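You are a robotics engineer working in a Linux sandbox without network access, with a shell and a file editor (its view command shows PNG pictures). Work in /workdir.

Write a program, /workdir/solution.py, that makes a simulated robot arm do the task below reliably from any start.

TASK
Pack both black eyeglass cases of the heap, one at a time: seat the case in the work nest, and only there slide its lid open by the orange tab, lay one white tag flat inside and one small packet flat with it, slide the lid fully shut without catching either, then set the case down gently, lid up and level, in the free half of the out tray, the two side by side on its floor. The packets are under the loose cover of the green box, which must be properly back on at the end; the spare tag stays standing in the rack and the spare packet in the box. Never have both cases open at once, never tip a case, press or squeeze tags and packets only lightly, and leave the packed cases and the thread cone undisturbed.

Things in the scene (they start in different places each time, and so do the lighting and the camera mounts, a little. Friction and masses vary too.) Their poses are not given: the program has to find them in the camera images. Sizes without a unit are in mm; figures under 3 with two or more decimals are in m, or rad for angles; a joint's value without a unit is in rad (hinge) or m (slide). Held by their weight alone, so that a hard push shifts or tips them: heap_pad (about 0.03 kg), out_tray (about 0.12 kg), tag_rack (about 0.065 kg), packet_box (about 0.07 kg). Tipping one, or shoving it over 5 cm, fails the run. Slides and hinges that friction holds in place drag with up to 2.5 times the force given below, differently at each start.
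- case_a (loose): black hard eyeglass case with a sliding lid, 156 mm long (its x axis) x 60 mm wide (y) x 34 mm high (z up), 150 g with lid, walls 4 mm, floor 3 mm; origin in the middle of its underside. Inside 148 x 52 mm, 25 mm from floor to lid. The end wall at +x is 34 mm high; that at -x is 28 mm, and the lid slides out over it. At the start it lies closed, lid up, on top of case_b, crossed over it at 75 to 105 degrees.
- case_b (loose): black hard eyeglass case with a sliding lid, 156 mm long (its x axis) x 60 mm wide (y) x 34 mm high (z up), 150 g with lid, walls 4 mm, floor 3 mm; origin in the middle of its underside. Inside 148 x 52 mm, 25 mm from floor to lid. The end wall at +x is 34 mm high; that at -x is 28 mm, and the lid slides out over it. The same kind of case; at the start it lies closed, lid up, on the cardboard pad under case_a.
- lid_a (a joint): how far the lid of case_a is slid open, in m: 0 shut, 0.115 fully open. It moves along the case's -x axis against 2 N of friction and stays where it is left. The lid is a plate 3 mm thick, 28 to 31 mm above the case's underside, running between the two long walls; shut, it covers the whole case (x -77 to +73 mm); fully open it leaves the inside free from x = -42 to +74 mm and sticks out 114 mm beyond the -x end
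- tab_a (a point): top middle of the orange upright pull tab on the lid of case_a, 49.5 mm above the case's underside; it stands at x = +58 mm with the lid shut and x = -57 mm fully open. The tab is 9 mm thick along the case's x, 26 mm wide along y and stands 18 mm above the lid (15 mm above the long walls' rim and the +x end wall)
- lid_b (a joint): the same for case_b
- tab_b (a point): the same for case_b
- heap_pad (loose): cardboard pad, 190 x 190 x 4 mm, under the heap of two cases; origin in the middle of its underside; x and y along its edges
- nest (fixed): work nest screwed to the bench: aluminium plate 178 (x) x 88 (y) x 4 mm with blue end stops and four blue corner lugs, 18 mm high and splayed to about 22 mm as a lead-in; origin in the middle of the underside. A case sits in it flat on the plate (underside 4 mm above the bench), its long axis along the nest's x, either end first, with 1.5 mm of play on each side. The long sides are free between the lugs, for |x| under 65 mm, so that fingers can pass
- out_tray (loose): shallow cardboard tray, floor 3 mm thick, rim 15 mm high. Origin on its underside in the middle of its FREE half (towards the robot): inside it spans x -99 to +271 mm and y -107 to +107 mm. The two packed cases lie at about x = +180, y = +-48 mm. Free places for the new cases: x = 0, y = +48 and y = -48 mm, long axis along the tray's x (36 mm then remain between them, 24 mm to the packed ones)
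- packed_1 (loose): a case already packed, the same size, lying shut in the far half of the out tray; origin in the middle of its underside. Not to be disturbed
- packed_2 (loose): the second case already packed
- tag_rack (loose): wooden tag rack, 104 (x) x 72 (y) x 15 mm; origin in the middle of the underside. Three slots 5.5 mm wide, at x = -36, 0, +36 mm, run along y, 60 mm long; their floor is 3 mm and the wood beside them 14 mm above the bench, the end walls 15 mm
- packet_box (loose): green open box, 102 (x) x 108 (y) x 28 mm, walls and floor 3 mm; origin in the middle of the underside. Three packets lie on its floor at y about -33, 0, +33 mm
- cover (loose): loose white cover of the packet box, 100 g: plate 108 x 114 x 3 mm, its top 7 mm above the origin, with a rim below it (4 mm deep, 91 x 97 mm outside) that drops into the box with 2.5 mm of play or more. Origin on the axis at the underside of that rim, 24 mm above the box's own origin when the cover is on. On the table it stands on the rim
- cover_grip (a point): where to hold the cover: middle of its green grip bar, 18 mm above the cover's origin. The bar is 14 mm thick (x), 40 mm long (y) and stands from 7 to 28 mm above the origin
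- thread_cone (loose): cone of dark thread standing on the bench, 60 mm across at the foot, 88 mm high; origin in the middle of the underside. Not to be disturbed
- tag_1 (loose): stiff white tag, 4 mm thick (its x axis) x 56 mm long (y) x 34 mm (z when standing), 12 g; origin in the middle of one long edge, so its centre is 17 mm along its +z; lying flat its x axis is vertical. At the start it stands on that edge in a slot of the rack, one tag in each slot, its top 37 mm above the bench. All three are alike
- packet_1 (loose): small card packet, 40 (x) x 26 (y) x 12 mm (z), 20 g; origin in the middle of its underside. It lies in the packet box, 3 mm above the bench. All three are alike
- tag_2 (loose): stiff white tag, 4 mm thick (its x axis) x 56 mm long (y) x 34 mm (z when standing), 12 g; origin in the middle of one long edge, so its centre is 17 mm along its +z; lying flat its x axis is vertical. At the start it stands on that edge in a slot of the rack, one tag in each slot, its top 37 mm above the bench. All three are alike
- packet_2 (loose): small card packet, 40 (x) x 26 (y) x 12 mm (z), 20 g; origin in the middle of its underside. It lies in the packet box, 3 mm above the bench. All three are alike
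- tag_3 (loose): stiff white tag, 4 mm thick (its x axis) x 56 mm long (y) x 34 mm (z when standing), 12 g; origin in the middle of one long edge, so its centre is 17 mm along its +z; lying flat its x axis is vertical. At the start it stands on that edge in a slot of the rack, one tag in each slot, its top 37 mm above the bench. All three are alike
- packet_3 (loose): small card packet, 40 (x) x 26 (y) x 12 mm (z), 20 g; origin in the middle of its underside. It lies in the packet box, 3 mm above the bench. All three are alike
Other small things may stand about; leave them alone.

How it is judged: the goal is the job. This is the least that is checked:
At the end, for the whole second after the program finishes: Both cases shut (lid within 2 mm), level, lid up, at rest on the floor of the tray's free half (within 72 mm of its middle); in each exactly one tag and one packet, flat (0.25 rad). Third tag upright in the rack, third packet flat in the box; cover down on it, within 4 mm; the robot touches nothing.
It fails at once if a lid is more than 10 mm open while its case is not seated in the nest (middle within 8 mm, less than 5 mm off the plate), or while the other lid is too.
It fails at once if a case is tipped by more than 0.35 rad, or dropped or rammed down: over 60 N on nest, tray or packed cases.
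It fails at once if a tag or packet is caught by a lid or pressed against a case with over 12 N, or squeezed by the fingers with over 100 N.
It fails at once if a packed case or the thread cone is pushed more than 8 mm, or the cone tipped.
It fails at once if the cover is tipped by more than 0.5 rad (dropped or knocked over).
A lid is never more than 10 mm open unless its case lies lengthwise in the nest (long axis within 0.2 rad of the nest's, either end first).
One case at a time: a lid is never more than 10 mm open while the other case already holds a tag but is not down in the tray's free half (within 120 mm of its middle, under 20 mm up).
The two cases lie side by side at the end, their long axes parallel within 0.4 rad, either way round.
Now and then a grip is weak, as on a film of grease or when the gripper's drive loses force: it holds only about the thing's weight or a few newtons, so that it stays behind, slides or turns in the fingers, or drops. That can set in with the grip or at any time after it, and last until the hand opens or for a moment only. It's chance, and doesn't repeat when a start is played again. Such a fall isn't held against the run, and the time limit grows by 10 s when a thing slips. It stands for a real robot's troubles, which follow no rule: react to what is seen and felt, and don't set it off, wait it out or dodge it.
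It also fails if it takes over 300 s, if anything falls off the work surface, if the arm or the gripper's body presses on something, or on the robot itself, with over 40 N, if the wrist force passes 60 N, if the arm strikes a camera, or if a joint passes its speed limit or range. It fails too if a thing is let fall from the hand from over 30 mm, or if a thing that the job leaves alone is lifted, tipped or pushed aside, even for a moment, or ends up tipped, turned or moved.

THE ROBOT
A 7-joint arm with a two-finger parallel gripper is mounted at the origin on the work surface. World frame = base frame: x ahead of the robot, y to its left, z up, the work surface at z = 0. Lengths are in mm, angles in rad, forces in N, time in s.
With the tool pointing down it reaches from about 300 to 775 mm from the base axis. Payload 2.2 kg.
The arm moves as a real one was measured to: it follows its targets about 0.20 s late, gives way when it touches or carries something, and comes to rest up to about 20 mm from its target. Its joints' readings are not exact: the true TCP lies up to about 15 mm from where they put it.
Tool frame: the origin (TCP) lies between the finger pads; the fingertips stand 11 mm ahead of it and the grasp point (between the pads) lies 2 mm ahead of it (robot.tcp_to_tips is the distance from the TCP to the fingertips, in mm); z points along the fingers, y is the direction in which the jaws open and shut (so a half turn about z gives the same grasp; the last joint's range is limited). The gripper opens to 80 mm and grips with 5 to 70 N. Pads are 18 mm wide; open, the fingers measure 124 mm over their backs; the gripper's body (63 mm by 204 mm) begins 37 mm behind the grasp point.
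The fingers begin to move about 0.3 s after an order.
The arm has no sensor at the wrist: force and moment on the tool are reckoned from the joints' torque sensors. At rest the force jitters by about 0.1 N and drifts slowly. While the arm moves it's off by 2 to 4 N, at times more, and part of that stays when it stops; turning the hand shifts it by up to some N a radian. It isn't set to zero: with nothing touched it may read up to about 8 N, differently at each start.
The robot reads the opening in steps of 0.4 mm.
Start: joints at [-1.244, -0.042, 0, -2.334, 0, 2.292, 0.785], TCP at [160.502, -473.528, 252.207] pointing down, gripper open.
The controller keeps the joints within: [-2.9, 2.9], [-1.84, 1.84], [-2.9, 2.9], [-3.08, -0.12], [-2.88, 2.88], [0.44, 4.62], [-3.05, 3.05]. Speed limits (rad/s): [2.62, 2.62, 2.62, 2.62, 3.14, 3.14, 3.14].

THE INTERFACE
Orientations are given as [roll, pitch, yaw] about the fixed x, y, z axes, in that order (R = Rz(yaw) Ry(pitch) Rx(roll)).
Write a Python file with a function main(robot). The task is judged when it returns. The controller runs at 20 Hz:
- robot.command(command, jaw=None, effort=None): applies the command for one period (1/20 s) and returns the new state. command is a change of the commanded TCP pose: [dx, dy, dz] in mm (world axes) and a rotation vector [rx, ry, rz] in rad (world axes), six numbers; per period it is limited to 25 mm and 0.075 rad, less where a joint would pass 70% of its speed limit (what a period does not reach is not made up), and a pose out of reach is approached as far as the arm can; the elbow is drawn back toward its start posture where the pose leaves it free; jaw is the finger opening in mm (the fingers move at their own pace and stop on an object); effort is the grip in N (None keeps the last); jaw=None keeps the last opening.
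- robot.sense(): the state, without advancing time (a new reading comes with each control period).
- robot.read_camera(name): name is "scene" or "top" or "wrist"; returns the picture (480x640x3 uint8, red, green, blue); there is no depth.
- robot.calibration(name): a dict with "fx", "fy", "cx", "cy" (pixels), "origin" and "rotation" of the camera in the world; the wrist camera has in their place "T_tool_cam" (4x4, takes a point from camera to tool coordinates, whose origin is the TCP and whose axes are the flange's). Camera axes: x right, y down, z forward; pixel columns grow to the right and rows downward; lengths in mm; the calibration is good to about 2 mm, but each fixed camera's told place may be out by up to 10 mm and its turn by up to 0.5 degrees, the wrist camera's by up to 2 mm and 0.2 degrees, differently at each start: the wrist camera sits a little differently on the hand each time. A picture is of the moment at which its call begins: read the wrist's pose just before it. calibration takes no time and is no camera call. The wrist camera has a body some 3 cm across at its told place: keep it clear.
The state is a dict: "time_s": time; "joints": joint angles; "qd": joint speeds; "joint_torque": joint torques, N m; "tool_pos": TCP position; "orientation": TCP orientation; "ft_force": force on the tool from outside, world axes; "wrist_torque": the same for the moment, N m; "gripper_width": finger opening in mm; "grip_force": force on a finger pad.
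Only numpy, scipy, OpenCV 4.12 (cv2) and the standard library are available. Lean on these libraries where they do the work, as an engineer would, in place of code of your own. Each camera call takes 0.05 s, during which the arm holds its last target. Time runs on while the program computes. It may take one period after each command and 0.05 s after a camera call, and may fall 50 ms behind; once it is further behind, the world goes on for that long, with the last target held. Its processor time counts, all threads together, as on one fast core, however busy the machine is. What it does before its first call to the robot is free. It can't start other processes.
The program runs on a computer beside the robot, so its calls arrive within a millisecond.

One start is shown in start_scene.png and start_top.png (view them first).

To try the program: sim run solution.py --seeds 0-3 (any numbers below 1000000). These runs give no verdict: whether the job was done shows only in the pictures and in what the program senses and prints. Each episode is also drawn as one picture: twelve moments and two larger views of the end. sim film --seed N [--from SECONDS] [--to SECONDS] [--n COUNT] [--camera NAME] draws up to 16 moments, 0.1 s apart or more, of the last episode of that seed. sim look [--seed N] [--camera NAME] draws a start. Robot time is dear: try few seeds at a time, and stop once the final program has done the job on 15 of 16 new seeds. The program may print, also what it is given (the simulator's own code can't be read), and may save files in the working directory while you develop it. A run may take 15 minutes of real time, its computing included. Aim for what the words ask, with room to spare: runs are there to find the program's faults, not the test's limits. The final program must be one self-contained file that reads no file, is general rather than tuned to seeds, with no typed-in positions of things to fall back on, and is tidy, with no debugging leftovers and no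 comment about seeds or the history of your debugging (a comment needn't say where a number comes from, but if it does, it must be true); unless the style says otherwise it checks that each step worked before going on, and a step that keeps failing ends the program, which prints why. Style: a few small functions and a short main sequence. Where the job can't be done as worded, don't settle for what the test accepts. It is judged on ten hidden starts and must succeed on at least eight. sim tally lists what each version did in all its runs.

View /workdir/start_scene.png

View /workdir/start_top.png

```bash
cd /workdir; ls -la; sim --help; nproc; python3 -c "import cv2,scipy;print(cv2.__version__,scipy.__version__)"; python3 -c "import matplotlib"
```

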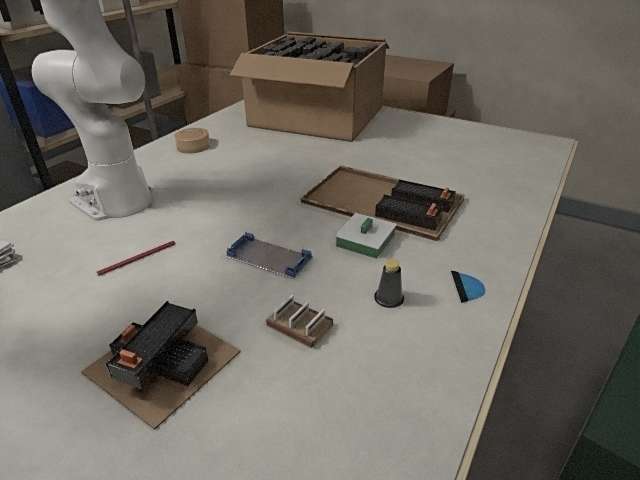

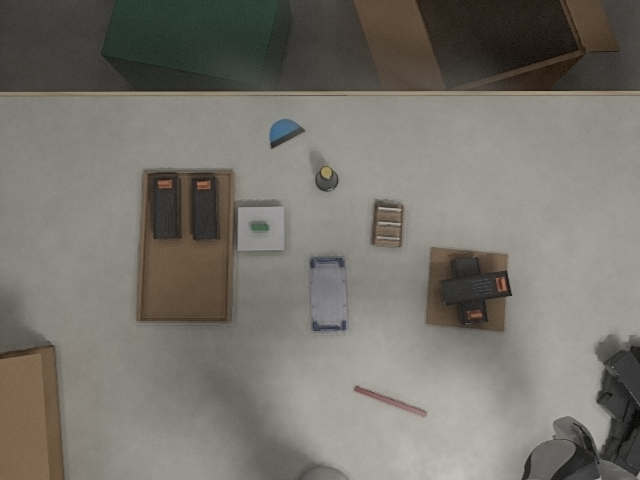

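```text
total 772
drwxr-xr-x  3 agent agent   4096 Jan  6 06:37 .
drwxr-xr-x 23 root  root    4096 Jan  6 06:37 ..
drwxr-xr-x  2 agent agent   4096 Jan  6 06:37 pics
-rw-r--r--  1 agent agent 422628 Jan  1  1970 start_scene.png
-rw-r--r--  1 agent agent 348553 Jan  1  1970 start_top.png
usage: sim [-h] {run,look,film,tally} ...

positional arguments:
  {run,look,film,tally}

options:
  -h, --help            show this help message and exit
4
4.12.0 1.16.1
Traceback (most recent call last):
  File "<string>", line 1, in <module>
    import matplotlib
ModuleNotFoundError: No module named 'matplotlib'
```

```bash
cd /workdir; for c in run look film tally; do sim $c --help; done; for s in 0 1 2 3 4 5 6 7; do sim look --seed $s --camera top; done; sim look --seed 0 --camera wrist; ls pics
```

```text
usage: sim run [-h] [--seeds SEEDS] [--film] program

positional arguments:
  program

options:
  -h, --help     show this help message and exit
  --seeds SEEDS
  --film
usage: sim look [-h] [--seed SEED] [--camera CAMERA]

options:
  -h, --help       show this help message and exit
  --seed SEED
  --camera CAMERA
usage: sim film [-h] [--seed SEED] [--from START] [--to STOP] [--n N]
                [--camera CAMERA]

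options:
  -h, --help       show this help message and exit
  --seed SEED
  --from START
  --to STOP
  --n N
  --camera CAMERA
usage: sim tally [-h] [program]

positional arguments:
  program

options:
  -h, --help  show this help message and exit
picture: /workdir/pics/look_1.png
picture: /workdir/pics/look_2.png
picture: /workdir/pics/look_3.png
picture: /workdir/pics/look_4.png
picture: /workdir/pics/look_5.png
picture: /workdir/pics/look_6.png
picture: /workdir/pics/look_7.png
picture: /workdir/pics/look_8.png
picture: /workdir/pics/look_9.png
look_1.png
look_2.png
look_3.png
look_4.png
look_5.png
look_6.png
look_7.png
look_8.png
look_9.png
```

```bash
cd /workdir; python3 -c "
import cv2,numpy as np
I=[cv2.imread(f'pics/look_{i}.png') for i in range(1,10)]
print([i.shape for i in I])
cv2.imwrite('m.png',np.vstack([np.hstack(I[i:i+3]) for i in (0,3,6)]))"
```

View /workdir/m.png

```text
[(480, 640, 3), (480, 640, 3), (480, 640, 3), (480, 640, 3), (480, 640, 3), (480, 640, 3), (480, 640, 3), (480, 640, 3), (480, 640, 3)]
```

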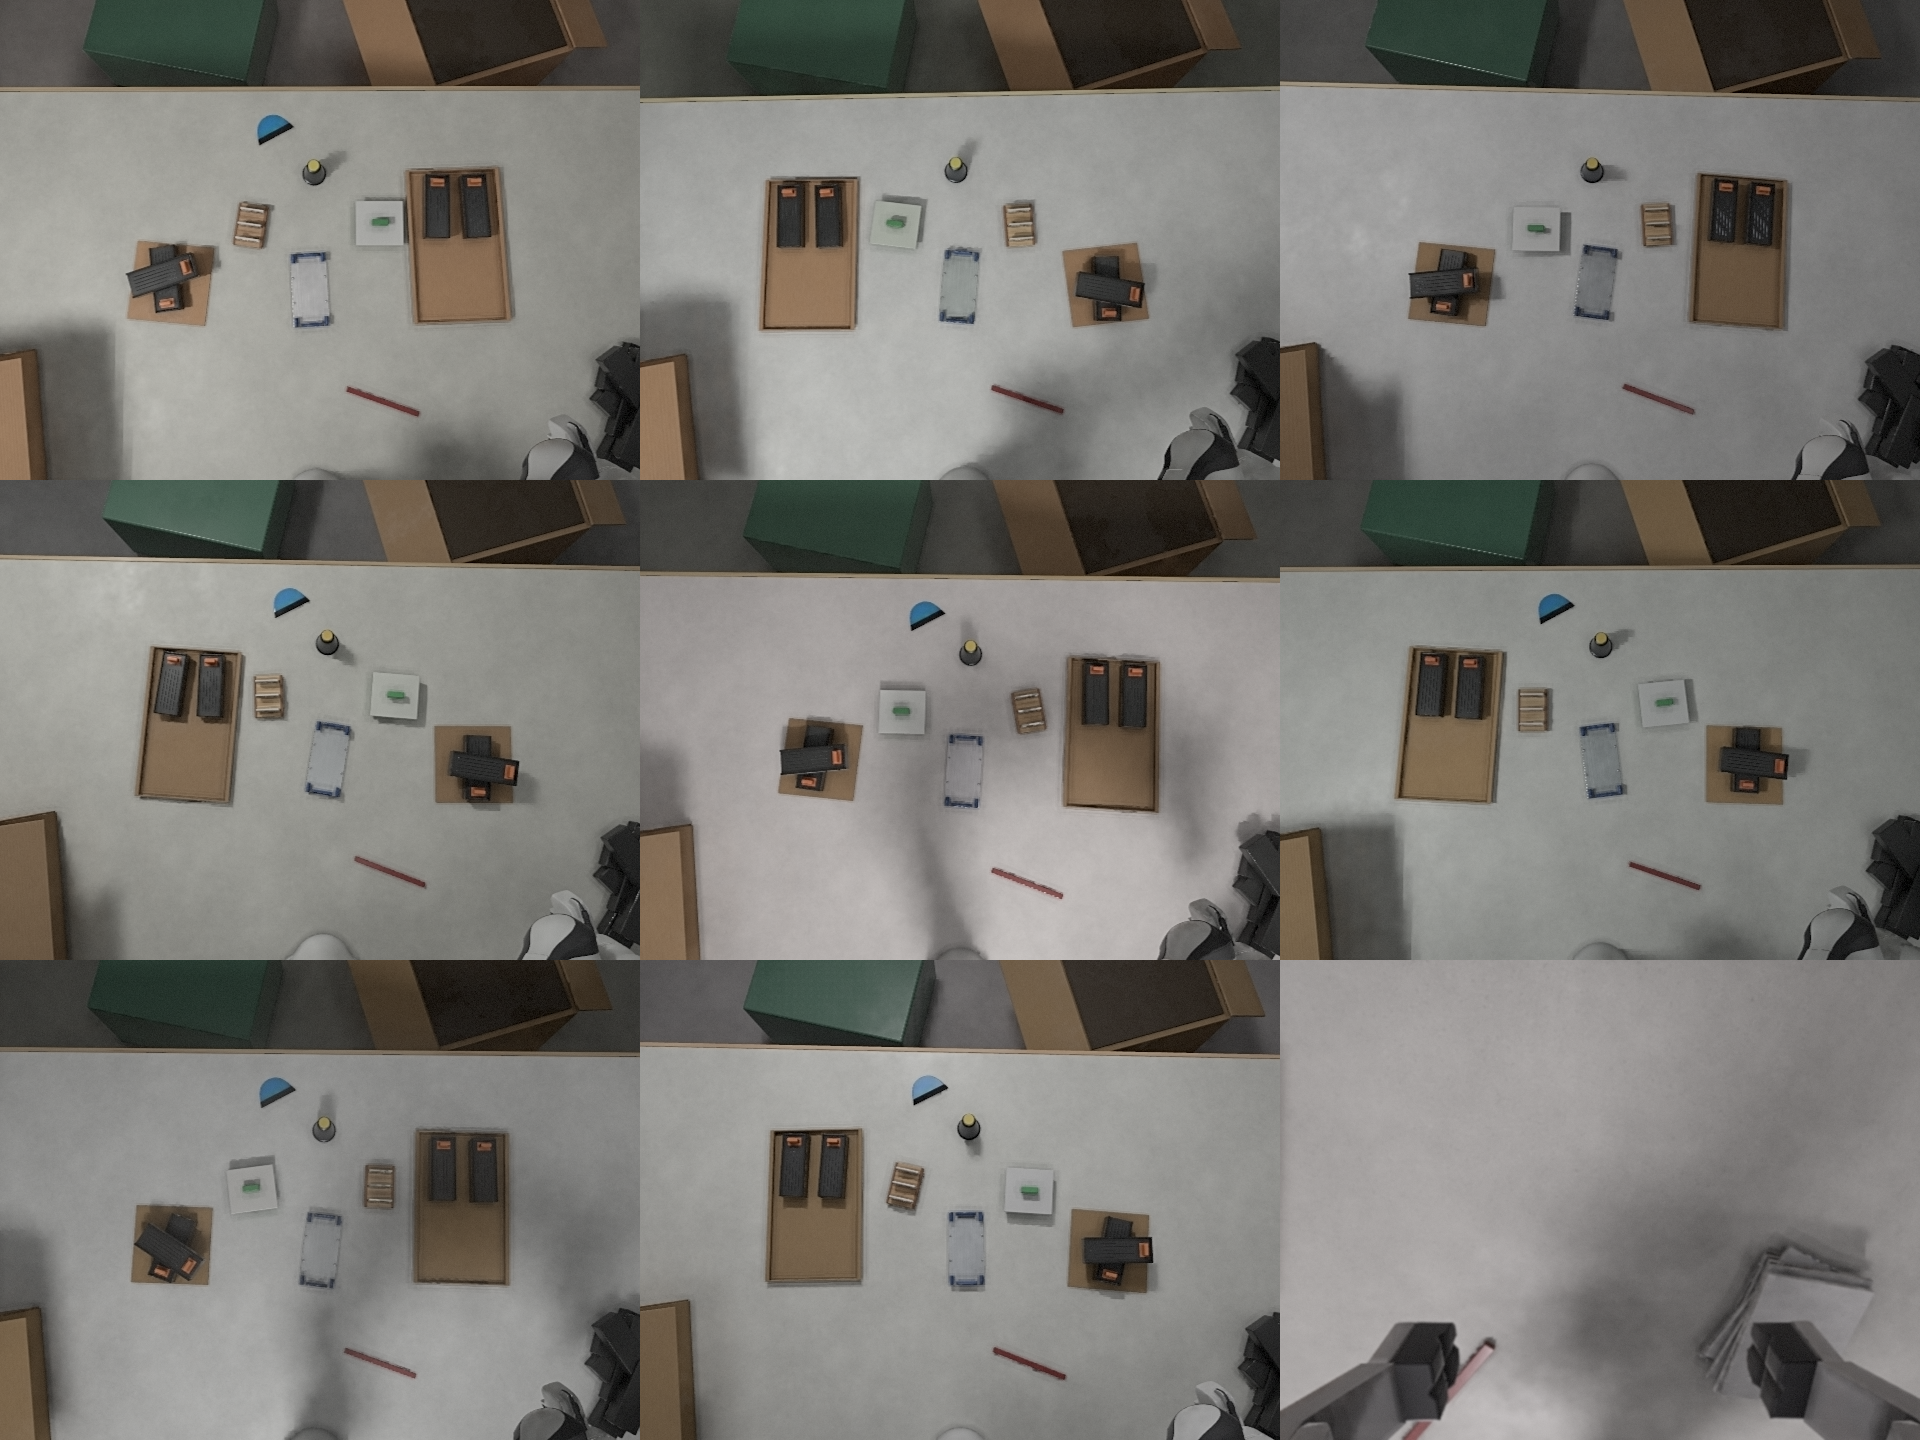

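```bash
cd /workdir; mkdir -p d; cat > p1.py <<'E'
import numpy as np, cv2, pickle
from scipy.spatial.transform import Rotation as Ro
np.set_printoptions(precision=3,suppress=True,linewidth=160)
def main(r):
    for n in ('top','scene','wrist'): print(n,r.calibration(n))
    s=r.sense(); print(s)
    cal={n:r.calibration(n) for n in ('top','scene','wrist')}
    top=r.read_camera('top')
    P=np.array(s['tool_pos'],float); R=Ro.from_euler('xyz',s['orientation'])
    log=[];shots=[]
    def go(p,yaw,T,hold=30,jaw=None):
        nonlocal P,R
        R1=Ro.from_euler('xyz',[np.pi,0,yaw]); n=int(T*20)
        dp=np.array(p)-P; dr=(R1*R.inv()).as_rotvec()
        f=lambda u:u*u*(3-2*u)
        for i in range(n+hold):
            k=f((i+1)/n)-f(i/n) if i<n else 0
            s=r.command(list(dp*k)+list(dr*k),jaw=jaw)
            P=P+dp*k; R=Ro.from_rotvec(dr*k)*R
            log.append((P.copy(),R.as_rotvec(),s))
        print(p,yaw,'err',np.array(s['tool_pos'])-P,(Ro.from_euler('xyz',s['orientation'])*R.inv()).as_rotvec(),'F',np.array(s['ft_force']),np.array(s['joints']))
        shots.append((r.sense(),r.read_camera('wrist')))
    go([400,-200,200],0,2.5)
    go([440,0,150],0,2)
    go([440,0,100],0,1)
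    for d in (1,2,3,4,6,8): go([440+d,0,100],0,.2,12)
    go([600,-150,120],0,2)
    go([600,150,120],0,2)
    go([480,340,150],0,2)
    go([480,340,150],1.5,2,jaw=40)
    go([440,0,100],1.5,2,jaw=0)
    go([440,0,100],-1.5,4,jaw=80)
    go([440,-340,150],0,2)
    pickle.dump((cal,top,log,shots),open('d/p1.pk','wb'))
E
sim run p1.py --seeds 0; python3 -c "
import pickle,cv2,numpy as np
c,t,l,s=pickle.load(open('d/p1.pk','rb'))
I=[s[i][1][...,::-1] for i in (1,2,9,10,11,12,13,14,15)]
cv2.imwrite('m.png',np.vstack([np.hstack(I[i:i+3]) for i in (0,3,6)]))"
```

View /workdir/m.png

```text
seed 0: ran (43.45 s)
  peaks (forces smoothed over 0.04 s; joint_speed as a share of its limit): {'wrist_N': 0.76, 'joint_speed': 0.52}
  printed:
    top {'fx': 492.9963240186662, 'fy': 492.9963240186662, 'cx': 322.8279492278272, 'cy': 232.61510697495765, 'origin': array([ 485.072,  -13.311, 1213.799]), 'rotation': array([-3.021, -0.002, -1.581])}
    scene {'fx': 477.1242224176154, 'fy': 477.1242224176154, 'cx': 318.45211083465125, 'cy': 243.37454354270366, 'origin': array([ 995.174, -694.716,  657.33 ]), 'rotation': array([-2.202, -0.   ,  0.51 ])}
    wrist {'fx': 404.63241995689947, 'fy': 404.63241995689947, 'cx': 306.8940230887855, 'cy': 238.6594895470224, 'T_tool_cam': array([[ -0.001,  -0.939,  -0.343,  73.445],
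           [  1.   ,  -0.001,   0.   ,  -1.956],
           [ -0.001,  -0.343,   0.939, -81.689],
           [  0.   ,   0.   ,   0.   ,   1.   ]])}
    {'time_s': 0.0, 'joints': array([-1.244, -0.039,  0.   , -2.338, -0.   ,  2.292,  0.785]), 'qd': array([-0.001, -0.   , -0.001,  0.   ,  0.001,  0.001, -0.   ]), 'joint_torque': array([ -1.885, -30.443,  -1.884,  24.594,   0.205,   3.569,   0.199]), 'tool_pos': array([ 159.876, -471.681,  248.937]), 'orientation': array([ 3.142,  0.007, -1.244]), 'ft_force': array([ 2.664,  3.025, -4.933]), 'wrist_torque': array([ 0.479, -0.215,  0.125]), 'grip_force': 0.0, 'gripper_width': 80.67399999999999}
    [400, -200, 200] 0 err [-7.131  2.336  0.356] [ 0.008  0.01  -0.015] F [-3.056  1.731 -6.178] [-0.623 -0.108  0.158 -2.567  0.03   2.447  0.312]
    [440, 0, 150] 0 err [-7.927 -2.526  1.367] [0.008 0.012 0.004] F [-2.722  2.265 -5.928] [-0.171 -0.006  0.165 -2.615  0.017  2.597  0.76 ]
    [440, 0, 100] 0 err [-7.05  -2.944  1.398] [0.004 0.013 0.006] F [-3.274  0.214 -4.556] [-0.082  0.139  0.07  -2.613 -0.014  2.738  0.781]
    [441, 0, 100] 0 err [-7.139 -3.112  1.886] [0.002 0.012 0.007] F [-2.942  1.118 -4.911] [-0.067  0.139  0.056 -2.611 -0.014  2.738  0.781]
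    [442, 0, 100] 0 err [-7.215 -3.232  2.142] [0.001 0.011 0.007] F [-3.544  1.248 -5.981] [-0.056  0.14   0.046 -2.609 -0.014  2.738  0.781]
    [443, 0, 100] 0 err [-7.142 -3.316  2.079] [0.    0.01  0.007] F [-3.417  2.337 -5.804] [-0.048  0.142  0.038 -2.606 -0.014  2.738  0.781]
    [444, 0, 100] 0 err [-7.069 -3.381  2.033] [-0.001  0.009  0.008] F [-3.604  1.666 -5.349] [-0.042  0.145  0.032 -2.603 -0.014  2.738  0.781]
    [446, 0, 100] 0 err [-6.926 -3.423  1.911] [-0.001  0.008  0.008] F [-4.53   2.427 -4.914] [-0.038  0.149  0.028 -2.597 -0.014  2.738  0.781]
    [448, 0, 100] 0 err [-6.783 -3.453  1.813] [-0.002  0.006  0.008] F [-3.704  1.448 -5.319] [-0.034  0.153  0.025 -2.591 -0.014  2.738  0.781]
    [600, -150, 120] 0 err [-5.428 -0.84  -0.752] [-0.016 -0.006 -0.009] F [-4.103  0.154 -7.61 ] [-0.214  0.481 -0.033 -1.987  0.002  2.477  0.55 ]
    [600, 150, 120] 0 err [-5.357 -4.272 -0.663] [ 0.008 -0.007  0.006] F [-2.639  2.926 -5.744] [ 0.196  0.478  0.045 -1.99  -0.024  2.477  1.033]
    [480, 340, 150] 0 err [ 4.472 -0.719 -7.01 ] [ 0.005 -0.002  0.007] F [-3.519  2.312 -4.97 ] [ 0.555  0.385  0.056 -2.069 -0.028  2.458  1.407]
    [480, 340, 150] 1.5 err [ 3.96  -1.83  -6.696] [-0.    -0.003 -0.01 ] F [-1.014 -4.176 -6.228] [ 0.488  0.385  0.124 -2.071 -0.077  2.454 -0.042]
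    [440, 0, 100] 1.5 err [ 1.332 -2.024 -4.416] [-0.001  0.026 -0.009] F [-1.976 -4.355 -4.001] [ 0.074  0.176 -0.073 -2.575  0.029  2.724 -0.731]
    [440, 0, 100] -1.5 err [ 0.671 -2.235 -4.548] [-0.005  0.021  0.006] F [ 4.541  1.553 -5.374] [ 0.15   0.176 -0.144 -2.581  0.05   2.733  2.241]
    [440, -340, 150] 0 err [-3.18   2.888 -1.039] [-0.004 -0.008 -0.014] F [-2.349  1.958 -6.568] [-0.588  0.278 -0.069 -2.222  0.035  2.508  0.118]
seed 0 drawn, picture: /workdir/pics/film_1_0.png
1 run
```

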